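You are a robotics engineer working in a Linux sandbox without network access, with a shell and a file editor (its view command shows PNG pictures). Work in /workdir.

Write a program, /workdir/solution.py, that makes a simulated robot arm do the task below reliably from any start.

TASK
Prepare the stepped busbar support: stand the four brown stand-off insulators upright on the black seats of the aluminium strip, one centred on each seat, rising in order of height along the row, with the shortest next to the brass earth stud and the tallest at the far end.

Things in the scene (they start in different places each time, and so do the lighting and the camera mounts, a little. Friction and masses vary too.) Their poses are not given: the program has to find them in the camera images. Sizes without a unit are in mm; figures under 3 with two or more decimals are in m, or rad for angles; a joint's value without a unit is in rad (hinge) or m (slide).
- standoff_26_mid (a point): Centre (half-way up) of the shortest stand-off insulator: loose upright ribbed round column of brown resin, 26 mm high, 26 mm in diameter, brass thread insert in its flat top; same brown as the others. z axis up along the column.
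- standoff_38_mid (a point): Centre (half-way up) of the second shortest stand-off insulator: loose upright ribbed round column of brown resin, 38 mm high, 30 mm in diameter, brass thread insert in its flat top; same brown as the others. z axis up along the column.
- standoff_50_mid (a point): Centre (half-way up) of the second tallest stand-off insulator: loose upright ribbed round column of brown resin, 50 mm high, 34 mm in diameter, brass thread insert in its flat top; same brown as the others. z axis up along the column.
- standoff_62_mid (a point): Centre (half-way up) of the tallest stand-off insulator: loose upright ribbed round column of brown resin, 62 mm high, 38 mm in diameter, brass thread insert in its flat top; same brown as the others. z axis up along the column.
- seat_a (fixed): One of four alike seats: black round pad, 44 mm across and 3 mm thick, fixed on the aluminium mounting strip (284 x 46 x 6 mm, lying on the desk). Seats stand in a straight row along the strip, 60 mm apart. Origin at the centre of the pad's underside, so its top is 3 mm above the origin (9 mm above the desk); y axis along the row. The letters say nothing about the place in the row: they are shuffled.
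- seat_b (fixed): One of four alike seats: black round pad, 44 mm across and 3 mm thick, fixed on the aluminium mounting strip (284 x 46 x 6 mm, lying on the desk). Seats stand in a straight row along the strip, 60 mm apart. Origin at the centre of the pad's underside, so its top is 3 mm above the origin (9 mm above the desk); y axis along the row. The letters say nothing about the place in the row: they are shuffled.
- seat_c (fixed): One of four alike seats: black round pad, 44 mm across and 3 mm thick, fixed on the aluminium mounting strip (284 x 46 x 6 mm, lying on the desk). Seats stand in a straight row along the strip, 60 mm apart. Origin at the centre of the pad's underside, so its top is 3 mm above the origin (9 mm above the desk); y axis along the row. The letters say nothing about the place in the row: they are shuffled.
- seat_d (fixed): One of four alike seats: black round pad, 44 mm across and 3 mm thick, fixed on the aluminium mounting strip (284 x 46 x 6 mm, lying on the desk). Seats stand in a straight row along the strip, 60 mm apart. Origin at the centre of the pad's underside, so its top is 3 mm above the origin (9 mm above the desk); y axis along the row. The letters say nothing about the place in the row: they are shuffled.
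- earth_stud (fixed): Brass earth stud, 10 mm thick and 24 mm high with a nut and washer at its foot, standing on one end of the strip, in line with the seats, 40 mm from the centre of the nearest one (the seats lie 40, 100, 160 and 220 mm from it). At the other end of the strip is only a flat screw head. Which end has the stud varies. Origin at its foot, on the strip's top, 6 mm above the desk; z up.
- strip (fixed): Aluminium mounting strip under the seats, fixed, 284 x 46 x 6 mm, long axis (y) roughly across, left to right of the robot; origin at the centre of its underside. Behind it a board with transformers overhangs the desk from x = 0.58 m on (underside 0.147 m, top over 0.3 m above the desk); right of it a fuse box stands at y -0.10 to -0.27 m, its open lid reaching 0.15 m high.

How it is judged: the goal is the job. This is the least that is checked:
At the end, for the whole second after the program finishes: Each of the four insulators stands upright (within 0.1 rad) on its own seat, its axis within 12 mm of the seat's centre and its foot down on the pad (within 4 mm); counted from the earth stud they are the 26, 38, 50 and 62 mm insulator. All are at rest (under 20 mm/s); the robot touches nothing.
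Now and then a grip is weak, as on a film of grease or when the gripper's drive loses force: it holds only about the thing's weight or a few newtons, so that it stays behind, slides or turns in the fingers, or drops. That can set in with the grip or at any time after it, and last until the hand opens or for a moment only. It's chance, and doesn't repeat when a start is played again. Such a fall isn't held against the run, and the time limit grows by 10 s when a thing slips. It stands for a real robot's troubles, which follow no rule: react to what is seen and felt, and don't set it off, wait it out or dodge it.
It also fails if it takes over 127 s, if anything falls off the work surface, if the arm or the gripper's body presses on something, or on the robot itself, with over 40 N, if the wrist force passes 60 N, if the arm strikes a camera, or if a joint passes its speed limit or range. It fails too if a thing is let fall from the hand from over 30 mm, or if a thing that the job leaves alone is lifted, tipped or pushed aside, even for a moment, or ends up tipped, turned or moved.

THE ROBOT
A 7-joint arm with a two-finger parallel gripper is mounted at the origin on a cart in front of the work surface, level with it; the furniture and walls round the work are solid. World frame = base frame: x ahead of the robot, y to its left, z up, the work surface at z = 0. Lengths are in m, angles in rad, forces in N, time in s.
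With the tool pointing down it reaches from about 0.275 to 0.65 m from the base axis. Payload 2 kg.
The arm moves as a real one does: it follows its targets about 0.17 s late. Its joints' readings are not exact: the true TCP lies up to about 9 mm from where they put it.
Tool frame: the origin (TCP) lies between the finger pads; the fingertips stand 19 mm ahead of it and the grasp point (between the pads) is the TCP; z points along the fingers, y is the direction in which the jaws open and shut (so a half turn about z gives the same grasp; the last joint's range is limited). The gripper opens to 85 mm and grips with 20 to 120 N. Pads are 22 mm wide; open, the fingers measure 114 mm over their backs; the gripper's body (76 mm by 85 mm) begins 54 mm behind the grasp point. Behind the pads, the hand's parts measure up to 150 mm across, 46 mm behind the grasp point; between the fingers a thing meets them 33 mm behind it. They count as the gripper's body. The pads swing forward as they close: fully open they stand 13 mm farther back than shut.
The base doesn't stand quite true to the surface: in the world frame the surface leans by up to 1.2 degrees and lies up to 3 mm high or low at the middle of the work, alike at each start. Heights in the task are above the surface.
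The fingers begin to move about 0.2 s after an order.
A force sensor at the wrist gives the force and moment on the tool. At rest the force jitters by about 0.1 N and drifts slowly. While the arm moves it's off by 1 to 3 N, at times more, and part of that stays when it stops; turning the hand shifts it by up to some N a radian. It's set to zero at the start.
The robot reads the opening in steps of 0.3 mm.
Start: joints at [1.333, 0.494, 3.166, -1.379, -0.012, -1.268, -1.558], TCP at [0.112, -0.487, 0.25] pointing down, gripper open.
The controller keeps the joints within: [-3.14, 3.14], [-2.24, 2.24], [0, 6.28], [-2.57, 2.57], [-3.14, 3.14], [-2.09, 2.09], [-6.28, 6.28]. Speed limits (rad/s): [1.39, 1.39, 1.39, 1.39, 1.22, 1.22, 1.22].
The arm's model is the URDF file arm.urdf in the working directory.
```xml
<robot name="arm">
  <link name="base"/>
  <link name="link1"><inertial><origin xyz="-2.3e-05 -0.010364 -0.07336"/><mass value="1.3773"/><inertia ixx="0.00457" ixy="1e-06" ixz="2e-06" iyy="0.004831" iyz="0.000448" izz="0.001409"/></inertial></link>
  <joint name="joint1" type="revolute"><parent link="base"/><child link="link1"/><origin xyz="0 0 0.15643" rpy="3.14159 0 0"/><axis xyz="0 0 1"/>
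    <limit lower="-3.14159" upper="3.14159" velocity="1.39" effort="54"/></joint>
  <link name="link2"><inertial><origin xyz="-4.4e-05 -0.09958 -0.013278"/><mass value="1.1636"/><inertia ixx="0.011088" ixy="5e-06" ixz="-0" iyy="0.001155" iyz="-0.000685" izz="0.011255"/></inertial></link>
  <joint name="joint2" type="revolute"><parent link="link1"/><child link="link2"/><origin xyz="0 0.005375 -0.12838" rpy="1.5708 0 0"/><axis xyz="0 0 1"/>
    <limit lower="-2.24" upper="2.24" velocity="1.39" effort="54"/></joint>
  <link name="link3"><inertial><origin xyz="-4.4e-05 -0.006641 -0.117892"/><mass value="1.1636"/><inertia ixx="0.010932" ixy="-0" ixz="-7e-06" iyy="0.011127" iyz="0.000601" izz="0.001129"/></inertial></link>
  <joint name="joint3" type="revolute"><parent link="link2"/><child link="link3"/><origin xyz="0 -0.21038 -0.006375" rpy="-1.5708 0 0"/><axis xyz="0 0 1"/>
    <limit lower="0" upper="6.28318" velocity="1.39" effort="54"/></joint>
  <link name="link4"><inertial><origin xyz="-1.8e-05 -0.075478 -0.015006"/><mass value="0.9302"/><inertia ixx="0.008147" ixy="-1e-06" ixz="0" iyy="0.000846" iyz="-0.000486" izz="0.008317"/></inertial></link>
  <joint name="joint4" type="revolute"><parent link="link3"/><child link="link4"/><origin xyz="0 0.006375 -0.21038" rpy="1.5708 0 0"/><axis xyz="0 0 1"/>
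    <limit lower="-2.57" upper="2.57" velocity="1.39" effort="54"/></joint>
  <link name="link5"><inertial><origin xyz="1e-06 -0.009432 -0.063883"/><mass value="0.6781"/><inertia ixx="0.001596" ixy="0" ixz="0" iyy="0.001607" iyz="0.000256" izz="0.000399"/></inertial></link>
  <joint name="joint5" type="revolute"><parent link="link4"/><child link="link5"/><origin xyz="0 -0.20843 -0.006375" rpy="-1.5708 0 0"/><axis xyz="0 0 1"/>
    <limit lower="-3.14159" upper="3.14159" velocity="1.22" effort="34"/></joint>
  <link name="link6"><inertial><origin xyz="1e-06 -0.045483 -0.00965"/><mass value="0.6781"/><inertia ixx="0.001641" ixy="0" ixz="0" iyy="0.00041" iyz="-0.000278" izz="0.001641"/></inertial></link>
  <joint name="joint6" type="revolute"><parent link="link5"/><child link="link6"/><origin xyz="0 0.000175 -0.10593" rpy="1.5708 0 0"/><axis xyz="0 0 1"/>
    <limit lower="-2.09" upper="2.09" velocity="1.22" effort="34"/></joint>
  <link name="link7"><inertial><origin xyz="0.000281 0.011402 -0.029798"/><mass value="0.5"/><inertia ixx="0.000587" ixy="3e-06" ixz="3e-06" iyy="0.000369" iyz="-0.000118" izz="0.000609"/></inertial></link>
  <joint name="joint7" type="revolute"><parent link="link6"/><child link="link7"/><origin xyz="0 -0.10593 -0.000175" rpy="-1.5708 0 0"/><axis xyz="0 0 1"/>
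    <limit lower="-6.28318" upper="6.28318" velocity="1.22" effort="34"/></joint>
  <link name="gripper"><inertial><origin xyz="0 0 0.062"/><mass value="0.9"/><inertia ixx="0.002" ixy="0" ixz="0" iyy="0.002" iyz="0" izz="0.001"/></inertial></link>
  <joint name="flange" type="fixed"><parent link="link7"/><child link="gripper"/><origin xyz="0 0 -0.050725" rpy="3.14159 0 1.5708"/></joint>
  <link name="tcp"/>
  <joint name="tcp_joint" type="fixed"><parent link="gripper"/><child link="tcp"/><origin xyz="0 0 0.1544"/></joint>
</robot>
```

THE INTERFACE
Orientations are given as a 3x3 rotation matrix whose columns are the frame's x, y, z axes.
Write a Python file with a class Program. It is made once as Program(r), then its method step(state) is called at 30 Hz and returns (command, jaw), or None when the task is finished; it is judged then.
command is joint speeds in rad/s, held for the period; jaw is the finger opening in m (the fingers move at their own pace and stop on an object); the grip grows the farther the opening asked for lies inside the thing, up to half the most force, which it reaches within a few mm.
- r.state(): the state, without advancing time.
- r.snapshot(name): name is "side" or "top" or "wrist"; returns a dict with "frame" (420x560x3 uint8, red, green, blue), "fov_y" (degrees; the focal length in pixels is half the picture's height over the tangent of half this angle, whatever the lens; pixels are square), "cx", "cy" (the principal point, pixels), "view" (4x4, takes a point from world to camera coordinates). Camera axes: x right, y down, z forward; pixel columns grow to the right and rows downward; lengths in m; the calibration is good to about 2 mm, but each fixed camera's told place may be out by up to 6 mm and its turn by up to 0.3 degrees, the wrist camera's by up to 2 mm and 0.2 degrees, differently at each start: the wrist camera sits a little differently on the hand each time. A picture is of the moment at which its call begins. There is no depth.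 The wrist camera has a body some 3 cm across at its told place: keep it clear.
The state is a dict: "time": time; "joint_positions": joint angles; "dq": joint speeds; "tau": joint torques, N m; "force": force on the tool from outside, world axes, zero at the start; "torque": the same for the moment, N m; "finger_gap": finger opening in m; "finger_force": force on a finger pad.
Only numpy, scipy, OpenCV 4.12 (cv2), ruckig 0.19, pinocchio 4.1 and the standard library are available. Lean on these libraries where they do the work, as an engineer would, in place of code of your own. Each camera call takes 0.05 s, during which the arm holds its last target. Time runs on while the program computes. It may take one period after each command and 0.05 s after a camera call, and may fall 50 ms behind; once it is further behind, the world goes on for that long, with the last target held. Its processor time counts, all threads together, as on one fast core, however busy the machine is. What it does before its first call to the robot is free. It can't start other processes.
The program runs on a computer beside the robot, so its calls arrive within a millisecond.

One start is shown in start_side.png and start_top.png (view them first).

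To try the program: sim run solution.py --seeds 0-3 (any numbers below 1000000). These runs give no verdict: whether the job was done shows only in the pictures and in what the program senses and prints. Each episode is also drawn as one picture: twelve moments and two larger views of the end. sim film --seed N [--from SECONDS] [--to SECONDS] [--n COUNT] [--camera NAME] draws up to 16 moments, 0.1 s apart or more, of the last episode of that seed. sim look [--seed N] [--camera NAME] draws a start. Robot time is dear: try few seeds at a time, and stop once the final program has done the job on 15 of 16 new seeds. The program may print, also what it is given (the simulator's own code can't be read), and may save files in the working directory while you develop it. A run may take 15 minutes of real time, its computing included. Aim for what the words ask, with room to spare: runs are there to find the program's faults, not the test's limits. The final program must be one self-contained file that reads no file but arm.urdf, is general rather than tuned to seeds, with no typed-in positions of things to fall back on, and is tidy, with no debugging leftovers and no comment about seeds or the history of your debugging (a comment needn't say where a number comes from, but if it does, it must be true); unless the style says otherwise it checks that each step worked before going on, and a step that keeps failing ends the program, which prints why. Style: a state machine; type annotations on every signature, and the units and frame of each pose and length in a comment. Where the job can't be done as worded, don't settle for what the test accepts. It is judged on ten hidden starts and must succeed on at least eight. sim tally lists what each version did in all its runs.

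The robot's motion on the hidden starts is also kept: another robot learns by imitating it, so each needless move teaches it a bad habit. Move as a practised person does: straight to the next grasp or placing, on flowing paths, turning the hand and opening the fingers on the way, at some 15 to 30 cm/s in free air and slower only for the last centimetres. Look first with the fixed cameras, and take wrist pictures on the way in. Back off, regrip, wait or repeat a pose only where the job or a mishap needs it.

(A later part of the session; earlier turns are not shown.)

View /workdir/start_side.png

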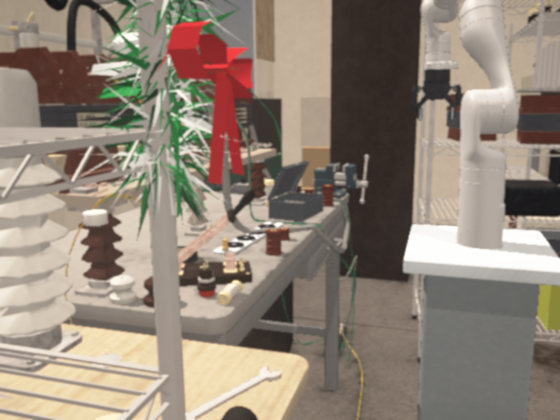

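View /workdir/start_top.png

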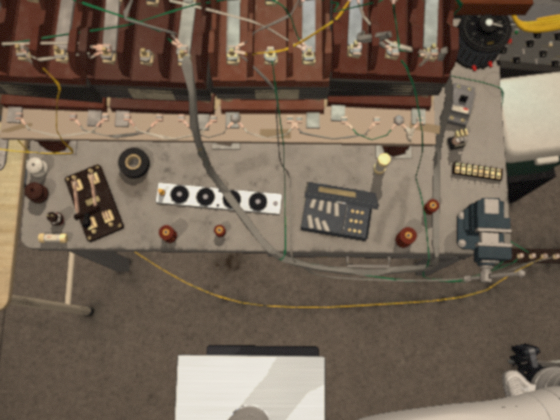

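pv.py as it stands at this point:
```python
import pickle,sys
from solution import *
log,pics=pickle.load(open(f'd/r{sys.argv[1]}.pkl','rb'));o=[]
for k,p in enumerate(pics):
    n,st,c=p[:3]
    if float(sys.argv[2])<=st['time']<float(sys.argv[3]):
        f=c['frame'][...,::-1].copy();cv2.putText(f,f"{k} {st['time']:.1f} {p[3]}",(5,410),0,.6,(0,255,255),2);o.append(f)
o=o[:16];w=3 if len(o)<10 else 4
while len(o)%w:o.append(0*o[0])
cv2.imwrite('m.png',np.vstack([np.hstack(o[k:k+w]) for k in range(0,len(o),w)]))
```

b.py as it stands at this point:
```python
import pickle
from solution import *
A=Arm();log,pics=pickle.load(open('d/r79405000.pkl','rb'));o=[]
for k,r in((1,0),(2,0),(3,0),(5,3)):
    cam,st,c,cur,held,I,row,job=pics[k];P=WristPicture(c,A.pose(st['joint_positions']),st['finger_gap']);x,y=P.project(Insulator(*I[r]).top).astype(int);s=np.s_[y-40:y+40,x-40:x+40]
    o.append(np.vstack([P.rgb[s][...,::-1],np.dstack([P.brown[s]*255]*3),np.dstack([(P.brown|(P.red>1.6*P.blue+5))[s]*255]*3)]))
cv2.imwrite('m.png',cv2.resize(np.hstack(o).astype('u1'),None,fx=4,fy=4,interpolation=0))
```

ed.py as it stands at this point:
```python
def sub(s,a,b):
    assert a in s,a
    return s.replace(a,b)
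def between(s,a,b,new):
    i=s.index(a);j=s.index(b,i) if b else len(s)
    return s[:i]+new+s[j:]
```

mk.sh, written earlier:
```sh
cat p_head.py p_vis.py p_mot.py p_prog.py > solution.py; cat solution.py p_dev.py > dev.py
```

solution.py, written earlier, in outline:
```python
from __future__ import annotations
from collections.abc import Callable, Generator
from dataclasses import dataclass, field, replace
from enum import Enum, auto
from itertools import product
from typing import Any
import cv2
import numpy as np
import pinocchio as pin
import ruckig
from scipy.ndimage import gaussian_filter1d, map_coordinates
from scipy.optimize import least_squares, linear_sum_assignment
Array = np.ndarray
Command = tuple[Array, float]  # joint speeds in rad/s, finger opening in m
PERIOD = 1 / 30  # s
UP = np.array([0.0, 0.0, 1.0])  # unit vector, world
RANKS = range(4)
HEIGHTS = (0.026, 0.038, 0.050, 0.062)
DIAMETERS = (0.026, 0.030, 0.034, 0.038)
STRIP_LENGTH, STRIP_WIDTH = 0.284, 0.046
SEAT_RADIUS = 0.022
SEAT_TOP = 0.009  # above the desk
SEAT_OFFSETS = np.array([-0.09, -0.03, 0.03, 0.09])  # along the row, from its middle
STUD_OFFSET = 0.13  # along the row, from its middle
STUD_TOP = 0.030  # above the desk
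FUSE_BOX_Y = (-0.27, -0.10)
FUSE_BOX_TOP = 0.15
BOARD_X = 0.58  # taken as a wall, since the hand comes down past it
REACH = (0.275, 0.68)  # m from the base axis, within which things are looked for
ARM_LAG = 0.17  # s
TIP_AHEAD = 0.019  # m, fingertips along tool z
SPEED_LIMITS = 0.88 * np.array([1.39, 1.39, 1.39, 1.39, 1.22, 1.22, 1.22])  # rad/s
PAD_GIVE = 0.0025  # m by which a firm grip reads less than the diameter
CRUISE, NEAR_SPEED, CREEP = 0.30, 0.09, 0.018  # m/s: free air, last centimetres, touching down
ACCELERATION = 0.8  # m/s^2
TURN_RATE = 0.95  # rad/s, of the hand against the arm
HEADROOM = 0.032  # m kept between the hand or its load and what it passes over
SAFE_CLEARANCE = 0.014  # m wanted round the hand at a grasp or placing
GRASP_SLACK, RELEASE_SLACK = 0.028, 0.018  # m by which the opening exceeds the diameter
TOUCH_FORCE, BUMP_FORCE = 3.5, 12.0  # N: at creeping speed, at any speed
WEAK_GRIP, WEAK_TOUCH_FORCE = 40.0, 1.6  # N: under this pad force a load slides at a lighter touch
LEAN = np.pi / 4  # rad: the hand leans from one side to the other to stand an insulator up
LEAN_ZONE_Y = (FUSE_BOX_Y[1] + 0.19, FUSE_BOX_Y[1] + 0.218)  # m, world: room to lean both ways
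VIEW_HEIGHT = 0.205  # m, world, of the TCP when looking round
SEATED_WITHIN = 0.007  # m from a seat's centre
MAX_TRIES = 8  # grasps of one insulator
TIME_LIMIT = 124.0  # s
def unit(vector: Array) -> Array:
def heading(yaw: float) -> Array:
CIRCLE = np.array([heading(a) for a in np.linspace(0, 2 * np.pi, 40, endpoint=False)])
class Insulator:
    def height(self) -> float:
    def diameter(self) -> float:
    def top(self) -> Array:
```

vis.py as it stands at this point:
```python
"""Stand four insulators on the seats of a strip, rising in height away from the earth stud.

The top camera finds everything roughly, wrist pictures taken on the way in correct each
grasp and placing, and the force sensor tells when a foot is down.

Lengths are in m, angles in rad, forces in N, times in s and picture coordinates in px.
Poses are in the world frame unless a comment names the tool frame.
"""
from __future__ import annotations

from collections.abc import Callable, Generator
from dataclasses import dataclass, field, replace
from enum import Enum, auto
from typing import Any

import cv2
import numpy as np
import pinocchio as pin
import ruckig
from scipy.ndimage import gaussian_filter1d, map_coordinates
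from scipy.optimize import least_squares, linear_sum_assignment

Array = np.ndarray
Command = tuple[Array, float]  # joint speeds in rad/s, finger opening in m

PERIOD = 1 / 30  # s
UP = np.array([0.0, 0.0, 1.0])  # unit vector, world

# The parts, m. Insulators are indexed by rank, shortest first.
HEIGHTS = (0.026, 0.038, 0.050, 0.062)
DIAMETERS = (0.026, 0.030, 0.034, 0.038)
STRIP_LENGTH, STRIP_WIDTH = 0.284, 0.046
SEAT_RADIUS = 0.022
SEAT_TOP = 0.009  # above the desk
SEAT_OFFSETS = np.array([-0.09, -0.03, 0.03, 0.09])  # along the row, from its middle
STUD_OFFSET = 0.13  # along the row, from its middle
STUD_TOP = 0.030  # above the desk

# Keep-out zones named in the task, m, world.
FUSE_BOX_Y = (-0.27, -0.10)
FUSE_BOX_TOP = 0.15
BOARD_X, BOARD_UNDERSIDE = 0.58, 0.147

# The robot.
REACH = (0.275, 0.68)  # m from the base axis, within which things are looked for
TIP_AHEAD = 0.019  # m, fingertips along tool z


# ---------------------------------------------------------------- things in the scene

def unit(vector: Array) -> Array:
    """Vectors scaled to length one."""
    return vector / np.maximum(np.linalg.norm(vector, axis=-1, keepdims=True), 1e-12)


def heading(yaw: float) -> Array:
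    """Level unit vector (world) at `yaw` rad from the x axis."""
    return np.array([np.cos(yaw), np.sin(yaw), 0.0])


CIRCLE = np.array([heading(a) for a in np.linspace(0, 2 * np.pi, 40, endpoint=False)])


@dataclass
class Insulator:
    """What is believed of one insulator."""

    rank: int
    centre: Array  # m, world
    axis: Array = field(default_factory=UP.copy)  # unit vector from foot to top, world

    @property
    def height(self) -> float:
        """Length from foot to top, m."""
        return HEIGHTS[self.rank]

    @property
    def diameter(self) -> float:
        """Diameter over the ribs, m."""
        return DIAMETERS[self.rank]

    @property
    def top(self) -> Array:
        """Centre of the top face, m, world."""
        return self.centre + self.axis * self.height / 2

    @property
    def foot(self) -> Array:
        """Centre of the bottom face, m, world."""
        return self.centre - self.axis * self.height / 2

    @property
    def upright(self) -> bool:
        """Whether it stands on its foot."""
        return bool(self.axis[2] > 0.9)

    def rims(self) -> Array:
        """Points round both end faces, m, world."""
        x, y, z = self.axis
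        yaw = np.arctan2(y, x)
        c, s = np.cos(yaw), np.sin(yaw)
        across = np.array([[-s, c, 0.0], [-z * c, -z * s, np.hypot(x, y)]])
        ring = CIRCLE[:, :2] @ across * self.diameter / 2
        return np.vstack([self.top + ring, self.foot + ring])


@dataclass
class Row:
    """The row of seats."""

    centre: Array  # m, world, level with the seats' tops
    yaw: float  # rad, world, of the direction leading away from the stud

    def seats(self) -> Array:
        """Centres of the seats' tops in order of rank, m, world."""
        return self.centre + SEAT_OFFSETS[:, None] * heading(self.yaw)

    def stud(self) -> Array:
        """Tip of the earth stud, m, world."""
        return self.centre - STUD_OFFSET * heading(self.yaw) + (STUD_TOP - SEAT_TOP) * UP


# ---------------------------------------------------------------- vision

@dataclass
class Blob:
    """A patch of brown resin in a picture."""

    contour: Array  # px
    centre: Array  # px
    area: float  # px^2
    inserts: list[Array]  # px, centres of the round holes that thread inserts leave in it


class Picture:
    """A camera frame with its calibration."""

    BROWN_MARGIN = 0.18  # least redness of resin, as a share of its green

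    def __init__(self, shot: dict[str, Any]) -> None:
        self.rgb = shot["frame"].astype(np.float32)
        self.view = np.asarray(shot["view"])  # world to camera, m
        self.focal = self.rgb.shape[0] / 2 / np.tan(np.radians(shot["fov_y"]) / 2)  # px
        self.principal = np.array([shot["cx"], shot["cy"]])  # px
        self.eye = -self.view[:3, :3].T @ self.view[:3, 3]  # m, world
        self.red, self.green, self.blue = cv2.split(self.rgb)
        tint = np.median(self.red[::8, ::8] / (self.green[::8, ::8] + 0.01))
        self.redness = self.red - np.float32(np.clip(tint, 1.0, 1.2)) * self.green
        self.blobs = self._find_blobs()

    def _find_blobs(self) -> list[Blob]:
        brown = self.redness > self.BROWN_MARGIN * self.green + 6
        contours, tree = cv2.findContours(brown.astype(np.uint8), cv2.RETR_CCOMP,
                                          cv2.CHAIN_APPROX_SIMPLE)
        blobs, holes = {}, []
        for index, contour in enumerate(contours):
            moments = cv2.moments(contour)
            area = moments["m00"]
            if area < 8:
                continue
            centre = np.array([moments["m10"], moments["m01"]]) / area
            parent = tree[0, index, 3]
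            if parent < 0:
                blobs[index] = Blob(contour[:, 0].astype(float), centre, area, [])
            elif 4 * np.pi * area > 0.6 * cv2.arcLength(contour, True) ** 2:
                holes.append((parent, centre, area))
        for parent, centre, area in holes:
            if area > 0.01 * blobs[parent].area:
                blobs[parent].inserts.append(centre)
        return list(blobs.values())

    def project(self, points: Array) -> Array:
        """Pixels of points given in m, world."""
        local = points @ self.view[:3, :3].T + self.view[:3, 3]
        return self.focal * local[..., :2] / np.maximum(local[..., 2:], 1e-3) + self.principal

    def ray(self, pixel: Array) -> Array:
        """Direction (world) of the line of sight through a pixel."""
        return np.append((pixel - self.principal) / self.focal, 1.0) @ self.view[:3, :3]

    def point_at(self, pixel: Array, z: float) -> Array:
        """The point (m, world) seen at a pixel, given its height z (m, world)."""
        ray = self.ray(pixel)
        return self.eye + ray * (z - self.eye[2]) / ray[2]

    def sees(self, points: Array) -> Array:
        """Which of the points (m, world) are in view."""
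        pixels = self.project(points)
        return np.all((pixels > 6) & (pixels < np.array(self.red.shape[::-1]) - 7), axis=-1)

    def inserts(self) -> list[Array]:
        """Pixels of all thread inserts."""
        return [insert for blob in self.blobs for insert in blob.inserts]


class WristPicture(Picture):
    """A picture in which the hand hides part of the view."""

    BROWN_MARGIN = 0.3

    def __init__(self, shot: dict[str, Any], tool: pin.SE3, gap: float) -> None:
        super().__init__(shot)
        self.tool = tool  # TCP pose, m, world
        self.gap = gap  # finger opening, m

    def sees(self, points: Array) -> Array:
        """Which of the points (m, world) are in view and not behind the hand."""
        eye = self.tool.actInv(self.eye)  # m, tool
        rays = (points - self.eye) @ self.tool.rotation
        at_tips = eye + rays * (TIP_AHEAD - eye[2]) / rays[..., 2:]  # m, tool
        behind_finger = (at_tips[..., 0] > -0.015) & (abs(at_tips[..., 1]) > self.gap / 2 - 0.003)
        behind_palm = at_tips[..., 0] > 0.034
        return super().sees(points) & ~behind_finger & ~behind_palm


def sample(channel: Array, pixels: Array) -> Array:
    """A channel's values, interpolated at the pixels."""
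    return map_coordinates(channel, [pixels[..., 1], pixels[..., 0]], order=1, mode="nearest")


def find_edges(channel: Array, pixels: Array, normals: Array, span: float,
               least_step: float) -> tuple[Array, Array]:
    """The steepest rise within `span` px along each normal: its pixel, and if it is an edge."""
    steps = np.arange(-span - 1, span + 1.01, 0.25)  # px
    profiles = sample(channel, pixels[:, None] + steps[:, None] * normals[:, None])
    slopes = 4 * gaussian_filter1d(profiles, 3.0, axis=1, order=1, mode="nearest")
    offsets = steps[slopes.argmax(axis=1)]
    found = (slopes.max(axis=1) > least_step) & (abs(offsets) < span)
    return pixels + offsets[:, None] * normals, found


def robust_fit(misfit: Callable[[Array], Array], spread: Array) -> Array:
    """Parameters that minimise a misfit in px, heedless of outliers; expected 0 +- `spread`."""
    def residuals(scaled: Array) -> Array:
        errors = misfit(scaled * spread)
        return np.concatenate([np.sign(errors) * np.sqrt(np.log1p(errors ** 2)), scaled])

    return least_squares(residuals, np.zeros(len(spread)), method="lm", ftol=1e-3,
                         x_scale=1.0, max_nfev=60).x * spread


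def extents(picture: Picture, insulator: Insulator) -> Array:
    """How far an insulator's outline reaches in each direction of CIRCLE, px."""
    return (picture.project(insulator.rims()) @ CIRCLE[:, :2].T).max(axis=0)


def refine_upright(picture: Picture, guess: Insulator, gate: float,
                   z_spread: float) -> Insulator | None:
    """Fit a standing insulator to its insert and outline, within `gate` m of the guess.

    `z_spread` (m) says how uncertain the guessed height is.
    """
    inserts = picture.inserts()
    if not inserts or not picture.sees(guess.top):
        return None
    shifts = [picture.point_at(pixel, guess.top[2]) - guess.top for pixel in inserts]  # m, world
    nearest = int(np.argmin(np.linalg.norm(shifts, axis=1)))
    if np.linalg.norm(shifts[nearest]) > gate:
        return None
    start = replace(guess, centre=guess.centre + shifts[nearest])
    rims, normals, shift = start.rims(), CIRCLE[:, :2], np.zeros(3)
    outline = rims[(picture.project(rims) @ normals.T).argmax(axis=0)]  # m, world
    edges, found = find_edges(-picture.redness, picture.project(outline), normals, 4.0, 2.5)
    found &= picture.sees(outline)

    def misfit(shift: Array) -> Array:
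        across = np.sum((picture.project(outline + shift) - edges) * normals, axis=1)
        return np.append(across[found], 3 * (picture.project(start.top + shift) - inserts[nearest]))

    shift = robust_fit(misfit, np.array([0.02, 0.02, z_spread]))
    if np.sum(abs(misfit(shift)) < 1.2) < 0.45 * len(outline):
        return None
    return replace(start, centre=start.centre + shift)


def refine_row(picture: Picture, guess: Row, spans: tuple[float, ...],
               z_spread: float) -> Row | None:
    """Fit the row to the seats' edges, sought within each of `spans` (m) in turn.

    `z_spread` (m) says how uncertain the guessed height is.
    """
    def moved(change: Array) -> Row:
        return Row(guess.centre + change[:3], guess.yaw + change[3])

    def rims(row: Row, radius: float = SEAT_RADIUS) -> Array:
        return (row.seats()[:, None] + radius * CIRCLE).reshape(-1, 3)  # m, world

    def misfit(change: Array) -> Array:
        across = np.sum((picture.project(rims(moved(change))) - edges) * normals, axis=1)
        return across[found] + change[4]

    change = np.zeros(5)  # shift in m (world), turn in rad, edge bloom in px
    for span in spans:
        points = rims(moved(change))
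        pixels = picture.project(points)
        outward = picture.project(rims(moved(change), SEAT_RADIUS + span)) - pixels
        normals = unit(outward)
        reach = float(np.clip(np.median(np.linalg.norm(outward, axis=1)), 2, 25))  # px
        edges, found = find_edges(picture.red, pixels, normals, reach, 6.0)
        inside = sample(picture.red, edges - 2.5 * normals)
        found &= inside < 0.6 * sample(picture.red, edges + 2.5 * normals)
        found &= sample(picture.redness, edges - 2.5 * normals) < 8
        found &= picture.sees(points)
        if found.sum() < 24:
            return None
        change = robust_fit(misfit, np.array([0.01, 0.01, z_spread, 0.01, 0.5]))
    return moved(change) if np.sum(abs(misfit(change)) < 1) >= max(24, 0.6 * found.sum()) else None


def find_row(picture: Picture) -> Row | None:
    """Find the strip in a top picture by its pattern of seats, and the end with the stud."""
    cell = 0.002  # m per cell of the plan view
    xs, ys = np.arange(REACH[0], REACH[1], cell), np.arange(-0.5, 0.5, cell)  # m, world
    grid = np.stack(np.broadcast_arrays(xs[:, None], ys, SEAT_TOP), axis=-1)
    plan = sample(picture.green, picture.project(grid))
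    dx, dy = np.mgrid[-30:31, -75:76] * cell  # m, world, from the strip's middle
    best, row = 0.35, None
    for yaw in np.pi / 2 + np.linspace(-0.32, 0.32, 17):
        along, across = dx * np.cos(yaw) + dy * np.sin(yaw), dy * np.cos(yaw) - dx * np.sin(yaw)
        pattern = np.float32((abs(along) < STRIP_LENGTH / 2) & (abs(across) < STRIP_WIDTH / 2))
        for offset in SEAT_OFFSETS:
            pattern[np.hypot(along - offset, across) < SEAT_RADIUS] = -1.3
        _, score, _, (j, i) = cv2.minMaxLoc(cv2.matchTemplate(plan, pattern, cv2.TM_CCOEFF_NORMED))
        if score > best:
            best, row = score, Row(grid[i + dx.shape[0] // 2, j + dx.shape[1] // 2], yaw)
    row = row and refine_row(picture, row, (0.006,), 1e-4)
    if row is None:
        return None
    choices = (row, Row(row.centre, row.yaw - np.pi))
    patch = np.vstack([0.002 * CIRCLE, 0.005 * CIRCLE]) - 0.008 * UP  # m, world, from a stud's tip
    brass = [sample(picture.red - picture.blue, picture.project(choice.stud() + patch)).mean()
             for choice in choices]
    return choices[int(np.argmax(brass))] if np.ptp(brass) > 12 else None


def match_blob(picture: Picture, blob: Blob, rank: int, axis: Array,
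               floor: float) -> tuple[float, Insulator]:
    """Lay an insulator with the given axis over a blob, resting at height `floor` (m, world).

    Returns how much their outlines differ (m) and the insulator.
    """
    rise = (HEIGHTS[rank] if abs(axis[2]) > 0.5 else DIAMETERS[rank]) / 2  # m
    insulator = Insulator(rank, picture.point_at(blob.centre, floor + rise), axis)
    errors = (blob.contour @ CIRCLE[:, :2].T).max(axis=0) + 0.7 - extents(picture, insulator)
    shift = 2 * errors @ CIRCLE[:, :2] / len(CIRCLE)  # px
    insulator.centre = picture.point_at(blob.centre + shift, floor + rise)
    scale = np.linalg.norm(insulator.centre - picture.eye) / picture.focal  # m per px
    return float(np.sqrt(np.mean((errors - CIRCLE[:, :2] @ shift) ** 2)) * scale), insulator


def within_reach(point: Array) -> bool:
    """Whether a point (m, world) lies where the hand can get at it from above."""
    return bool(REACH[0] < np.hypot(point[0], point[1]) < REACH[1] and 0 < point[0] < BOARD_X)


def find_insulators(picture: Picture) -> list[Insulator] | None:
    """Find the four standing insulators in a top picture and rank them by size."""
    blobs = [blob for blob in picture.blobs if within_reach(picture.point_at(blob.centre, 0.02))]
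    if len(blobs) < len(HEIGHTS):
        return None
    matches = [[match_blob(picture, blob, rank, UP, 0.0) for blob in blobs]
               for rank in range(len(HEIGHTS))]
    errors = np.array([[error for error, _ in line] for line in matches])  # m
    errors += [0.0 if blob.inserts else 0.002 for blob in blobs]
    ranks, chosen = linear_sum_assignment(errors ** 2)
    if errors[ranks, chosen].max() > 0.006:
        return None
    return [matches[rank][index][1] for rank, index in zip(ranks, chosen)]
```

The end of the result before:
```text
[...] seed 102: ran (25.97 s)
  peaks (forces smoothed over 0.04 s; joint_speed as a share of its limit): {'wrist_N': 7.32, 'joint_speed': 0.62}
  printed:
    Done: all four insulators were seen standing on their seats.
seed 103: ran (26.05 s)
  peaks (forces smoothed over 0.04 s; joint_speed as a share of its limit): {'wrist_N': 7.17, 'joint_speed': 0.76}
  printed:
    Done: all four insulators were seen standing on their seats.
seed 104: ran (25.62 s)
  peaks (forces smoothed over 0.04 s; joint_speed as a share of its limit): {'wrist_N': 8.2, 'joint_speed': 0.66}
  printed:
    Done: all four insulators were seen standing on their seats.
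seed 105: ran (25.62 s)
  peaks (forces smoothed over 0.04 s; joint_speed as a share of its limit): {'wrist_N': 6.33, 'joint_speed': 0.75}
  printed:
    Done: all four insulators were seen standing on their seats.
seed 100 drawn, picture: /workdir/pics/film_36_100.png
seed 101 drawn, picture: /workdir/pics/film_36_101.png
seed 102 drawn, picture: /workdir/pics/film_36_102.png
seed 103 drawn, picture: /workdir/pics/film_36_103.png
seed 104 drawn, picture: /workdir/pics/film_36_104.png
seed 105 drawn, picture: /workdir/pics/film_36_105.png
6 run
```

```bash
cd /workdir; sim film --seed 100 --from 2 --to 31 --n 16 --camera wrist; cp pics/part_*_100.png m2.png; sim run dev.py --seeds 100
```

View /workdir/m2.png

```text
picture: /workdir/pics/part_1_100.png
seed 100: ran (27.33 s)
  peaks (forces smoothed over 0.04 s; joint_speed as a share of its limit): {'wrist_N': 15.92, 'joint_speed': 0.78}
  printed:
    0.1 choose>REACH rank 3 at [ 485.6 -381.2   31. ] yaw (10, 0)->(10, 0) spot None
    2.9 grip>CARRY gap 35.7 F 60 foot [ 491.1 -362.6    1.4] hold [ 0.  0. 13.]
    6.1 carry>RELEASE err [ 0.2 -0.7 10.1] hold [ 0.  0. 11.] f [-3.4 -0.7 18.3] F 61 row [496.2 123.3   7.9]
    6.4 choose>REACH rank 2 at [396.  228.7  25. ] yaw (10, 0)->(10, 0) spot None
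    8.8 grip>CARRY gap 31.7 F 59 foot [389.7 239.    5.2] hold [0. 0. 7.]
    10.9 carry>RELEASE err [ 0.1 -0.   4.4] hold [0. 0. 5.] f [-2.7 -0.3  9.8] F 60 row [496.8 121.5  10.9]
    11.2 choose>REACH rank 0 at [419.4  27.   17.7] yaw (59, 0)->(-36, 0) spot None
    13.7 grip>CARRY gap 22.6 F 59 foot [417.4  26.4   7. ] hold [ 0.  0. 14.]
    16.7 carry>RELEASE err [ 0.1 -0.1  6.9] hold [ 0.   0.  12.4] f [-2.4 -0.7  9.6] F 60 row [494.5 123.5  15.2]
    17.0 choose>REACH rank 1 at [ 412.3 -350.1   19.8] yaw (-53, 0)->(-29, 0) spot None
    21.0 grip>CARRY gap 27.2 F 59 foot [ 411.9 -350.     6.3] hold [0. 0. 8.]
    24.4 carry>RELEASE err [-0.1  0.1  7.6] hold [0.  0.  9.5] f [-3.3 -0.9 10.7] F 60 row [495.3 125.   15.1]
    26.0 inspect>DONE [-1.8 -2.2  0.2] [-2.1 -2.1 -0. ] [ 1.  -5.1  0.5] [ 1.  -4.7 -0.1]set()
    Done: all four insulators were seen standing on their seats.
    log 81066107
seed 100 drawn, picture: /workdir/pics/film_37_100.png
1 run
```

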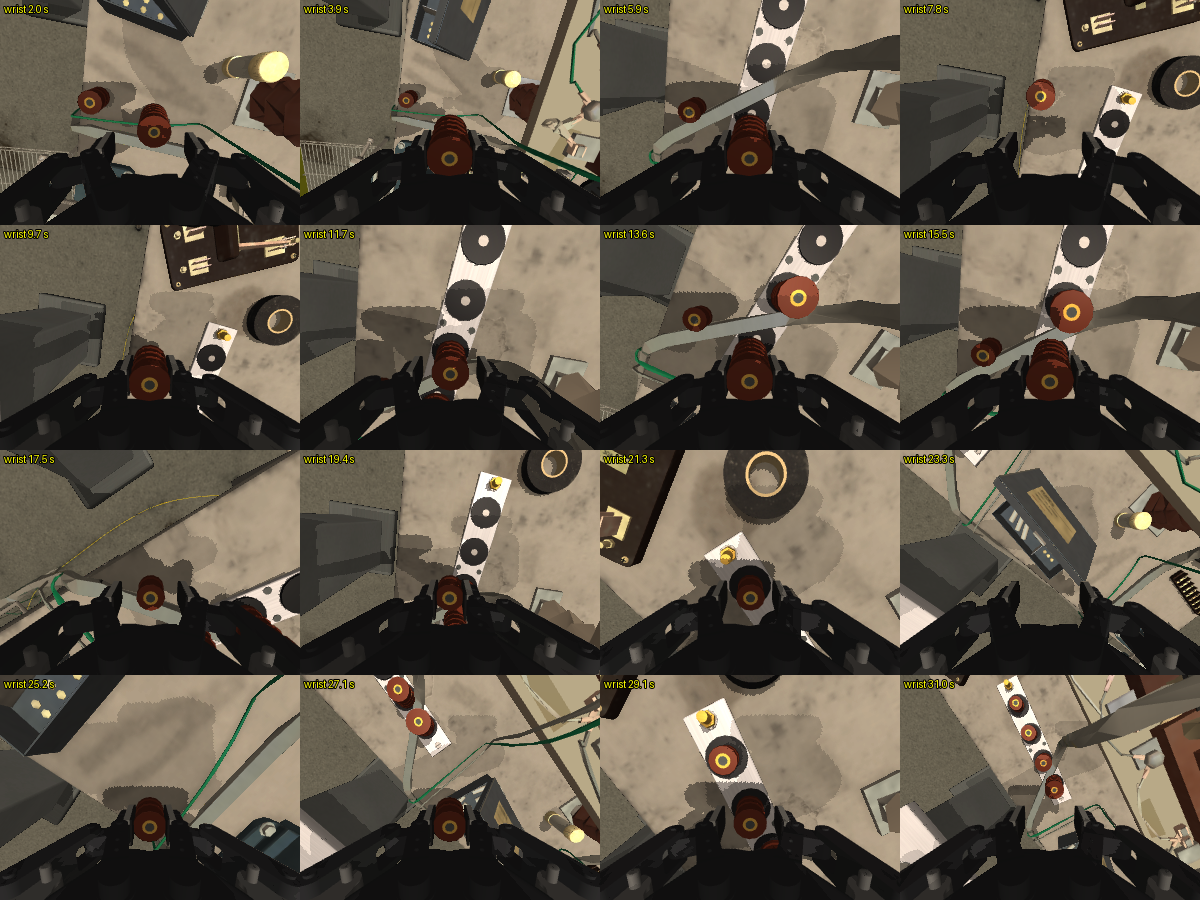

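```bash
cd /workdir; python3 pv.py 81066107 4 11; cat > b.py <<'E'
import pickle,glob,sys
from solution import *
np.set_printoptions(precision=1,suppress=True,linewidth=200)
class R:
    def state(s):return s.st
    def snapshot(s,n):return s.c
for f in sorted(glob.glob('d/r*.pkl')):
    log,pics=pickle.load(open(f,'rb'));r=R();r.st,r.c=pics[0][1:3];p=Program(r);list(p.survey());out=[];last=None
    for k,(cam,st,c,cur,held,I,row,job) in enumerate(pics):
        if cur=='search':break
        if cam!='wrist':continue
        if held is None and last is not None:
            p.insulators[last]=Insulator(*I[last]);rel=[l for l in log if l[0]=='release' and l[1]['time']<st['time']][-1]
            out.append('T%.0f'%(1e3*(p.arm.pose(rel[1]['joint_positions']).translation[2]-max(.027,HEIGHTS[last]-.018))))
        last=p.held=held;p.job=Job(job[0],None,job[1],None);r.st,r.c=st,c;b=p.row;p.look()
        if p.row is not b:out.append('%.0f/%.0f'%tuple(p.row.centre[1:]*1e3))
        elif cur=='carry':out.append('-')
    print(f[3:7],' '.join(out))
E
python3 b.py
```

View /workdir/m.png

```text
6576 128/12 127/15 T18 127/17 127/18 126/18 126/17 127/17 T16 127/17 127/18 126/19 126/19 127/18 T18 127/18 126/18 T19
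6648 116/14 115/14 T18 115/14 114/14 - - T19 115/14 115/14 T16 116/14 115/14 T16
6725 96/15 95/15 T18 95/15 95/16
6980 107/16 107/16 T16 107/16 107/16 108/15 107/17 T17 107/17 106/17 106/17 107/17 T16 107/17 106/17 T18
7285 148/15 148/15 T16 148/16 148/16 148/16 T16 148/16 148/16 147/16 T20 149/16 148/15 T20
7333 119/12
7496 127/16 126/17 T15 126/17 126/15 - 126/16 T15 126/17 125/17 125/18 126/17 T17 125/17 126/17 126/17 - T17 126/17 125/17 T18
7587 100/14 99/14 T16 99/14 99/14 99/14 99/14 T14 99/14 98/14 98/14 - T17 100/14 98/14 T20
7667 141/14 140/14 T17 140/14 - 141/14 T14 141/14 141/14 140/14 140/14 T16 141/14 141/14 T17
7691 101/15 101/16 T17 101/15 - 101/15 T8 101/14 101/14 100/14 99/14 T19
7693 - T0
7770 104/13 102/13 T13 103/13 102/14 102/15 102/14 T16 - 101/14 T15 103/14 102/13 T15
7892 119/14 119/14 T14 119/14 119/13 119/13 119/13 119/14 T14 119/13 118/13 118/13 117/13 117/13 T21 119/13 119/13 T14
7940 - T0
7972 97/13 97/13 T15 97/14 96/14 96/14 T5 96/14 96/14 96/14 T18 - 96/13 T15 97/13 96/13 T15
7974 112/15 112/15 T17 112/16 112/16
7988 -
8106 - 123/8 T16 - 121/11 T13 123/14 123/15 123/15 124/15 124/15 T21 126/15 125/15 T25
```

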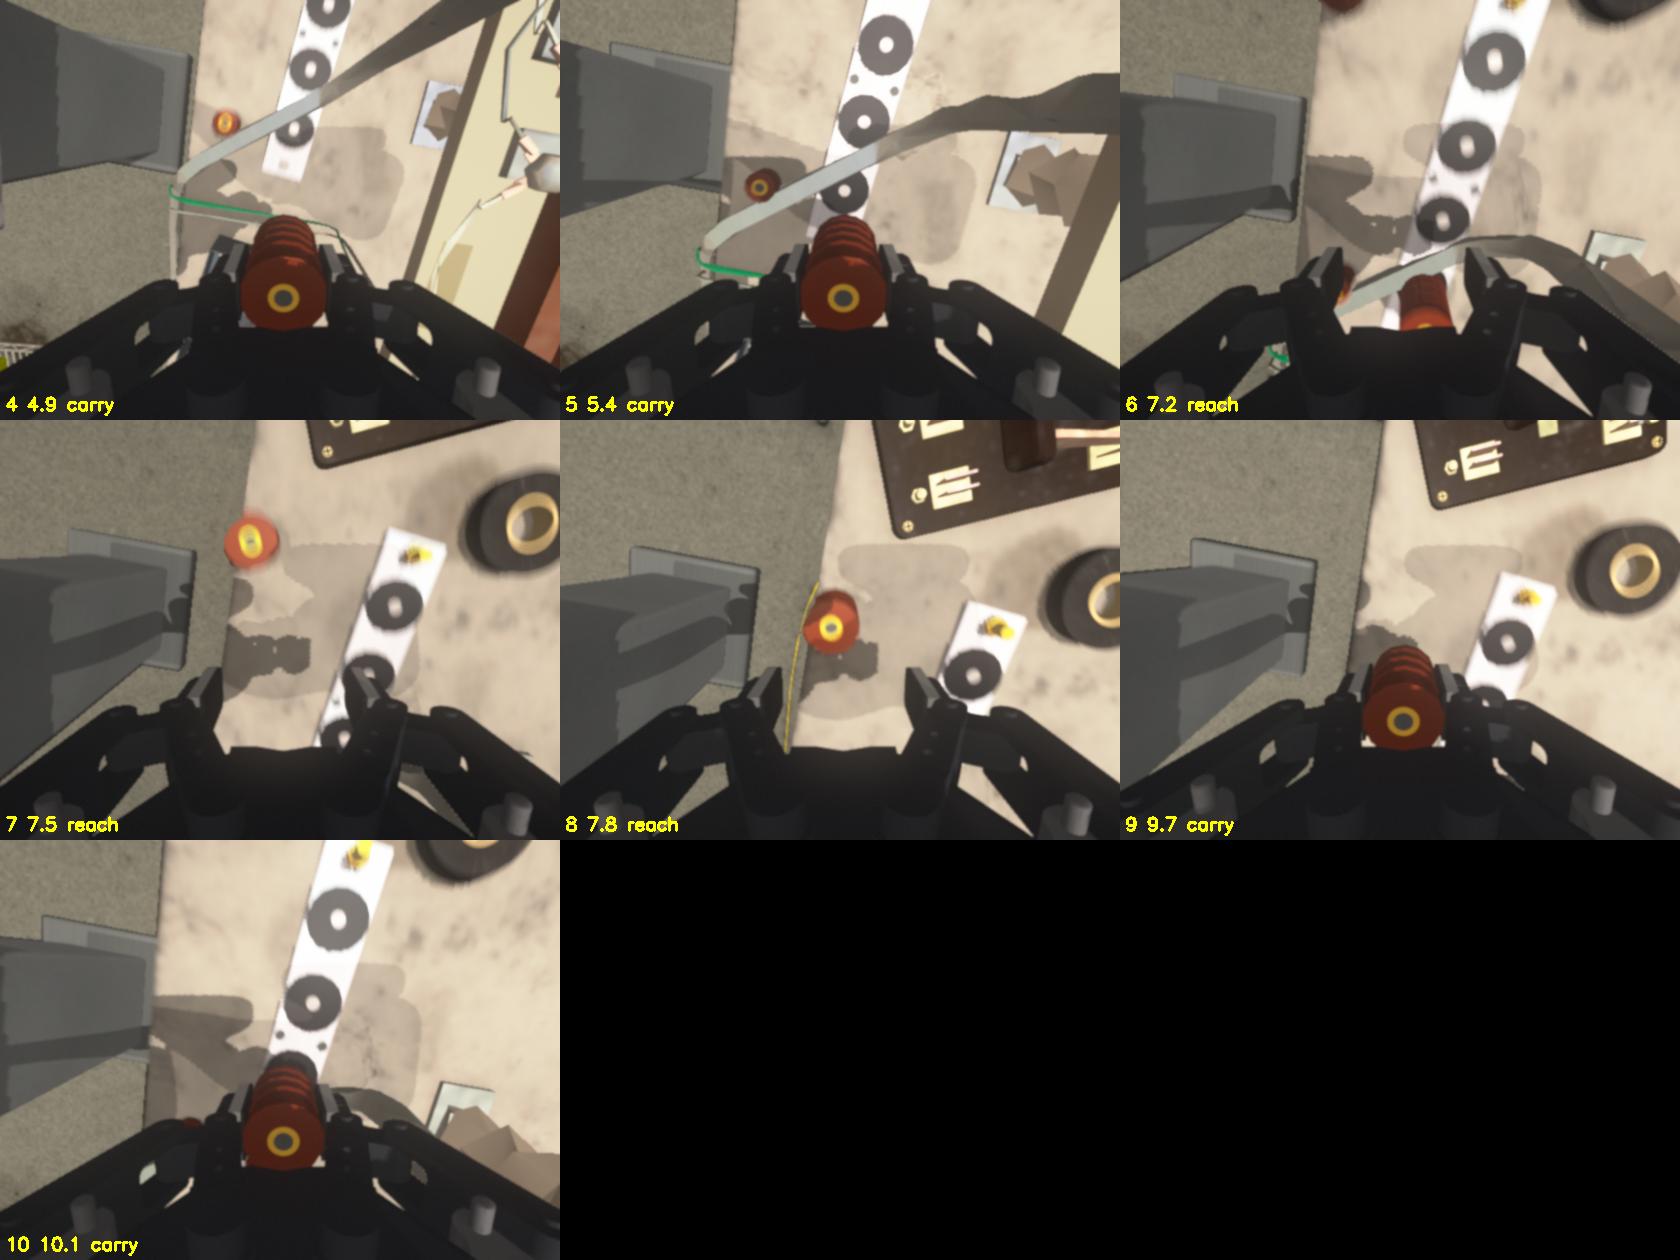

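```bash
cd /workdir; python3 - <<'E'
from ed import *
s=open('p_vis.py').read()
s=sub(s,"Array], spread: Array) -> Array:\n    \"\"\"Parameters","Array], start: Array, spread: Array) -> Array:\n    \"\"\"Parameters")
s=between(s,"    return least_squares(","\n\ndef extents",'''    return least_squares(residuals, start / spread, method="lm", ftol=3e-4, x_scale=1.0,
                         max_nfev=90).x * spread
''')
s=sub(s,"        return across[found] + change[4]\n",'''        bloom = change[4:] @ [normals[:, 0] ** 2, normals[:, 1] ** 2, normals.prod(axis=1)]
        return (across - bloom)[found]
''')
s=sub(s,"np.zeros(5)  # shift in m (world), turn in rad, edge bloom in px","np.zeros(7)  # shift in m (world), turn in rad, and how blur shrinks a seat, px")
s=sub(s,"robust_fit(misfit, np.array([0.01, 0.01, z_spread, 0.01, 0.5]))","robust_fit(misfit, change, np.array([0.01, 0.01, z_spread, 0.01, 2, 2, 2]))")
s=sub(s,"inside < 0.6 *","inside < 0.78 *")
open('p_vis.py','w').write(s)
E
sh mk.sh; time python3 b.py; python3 - <<'E'
import pickle,time,glob
from solution import *
A=Arm();log,pics=pickle.load(open('d/r81066107.pkl','rb'))
for k in(4,5,6):
    cam,st,c,cur,held,I,row,job=pics[k];t=time.process_time();P=WristPicture(c,A.pose(st['joint_positions']),st['finger_gap']);t1=time.process_time();refine_row(P,Row(*row),[0,1,2,3],(.012,.004),.005);print(t1-t,time.process_time()-t1)
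for f in glob.glob('d/[rs]*.pkl'):
    d=pickle.load(open(f,'rb'));P=Picture(d['top'] if 'top' in d else d[1][0][2]);row=find_row(P)
    patch=np.vstack([0.002*CIRCLE,0.005*CIRCLE])-0.008*UP
    print([int(sample(P.red-P.blue,P.project(c.stud()+patch)).mean()) for c in(row,Row(row.centre,row.yaw-np.pi))],end='')
E
```

```text
6576 128/13 127/16 T18 127/18 127/18 126/18 126/18 127/18 T16 127/18 127/18 126/19 126/19 127/18 T18 127/18 126/18 T19
6648 116/14 115/15 T18 115/15 114/15 - - T19 116/15 115/15 T16 117/15 116/15 T16
6725 96/15 95/15 T18 95/15 95/16
6980 107/16 107/16 T16 107/16 107/17 108/15 107/16 T17 107/17 106/17 106/17 107/17 T16 107/17 106/17 T18
7285 148/15 148/15 T16 148/16 148/16 148/15 T16 148/16 148/16 147/16 T20 149/16 148/16 T20
7333 119/12
7496 127/16 126/17 T15 126/17 126/15 - 126/16 T15 126/17 125/18 125/18 126/17 T17 125/17 126/17 126/17 - T17 126/17 125/17 T18
7587 100/15 99/15 T16 99/14 99/14 99/14 99/14 T14 99/14 98/14 98/14 - T17 100/14 98/14 T20
7667 141/14 140/14 T17 140/14 - 141/14 T14 141/14 141/14 140/14 140/14 T16 141/14 141/14 T17
7691 101/16 101/16 T17 101/16 - 101/15 T8 101/15 101/15 100/15 99/15 T19
7693 - T0
7770 104/13 102/13 T13 103/14 102/15 102/15 102/15 T16 - 101/14 T15 103/14 102/14 T15
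7892 119/14 119/14 T14 119/14 119/13 119/13 119/13 119/14 T14 119/14 118/14 118/14 118/14 118/14 T21 118/14 119/14 T14
7940 - T0
7972 97/13 97/13 T15 97/14 96/14 96/14 T5 96/14 96/14 96/13 T18 - 96/13 T15 97/13 96/13 T15
7974 111/15 112/15 T17 112/16 112/16
7988 -
8106 - 123/7 T16 126/13 125/13 - 122/13 T13 123/16 122/17 122/17 124/17 124/17 T21 126/17 125/17 T25
0.01137469000000002 0.009707077999999925
0.007456222000000068 0.018291231999999935
0.005968530999999944 0.01110644999999999
[96, 6][102, 3][81, 0][94, 14][94, 5][101, 9][113, 15][112, 26][81, 0][101, 11][112, 26][121, 16][113, 15][102, 3][108, 18][94, 15][91, 25][96, 6][100, 29][100, 13][101, 11][94, 13][115, 14][102, 1][90, 3][108, 18]

real	0m4.600s
user	0m4.738s
sys	0m0.797s
```

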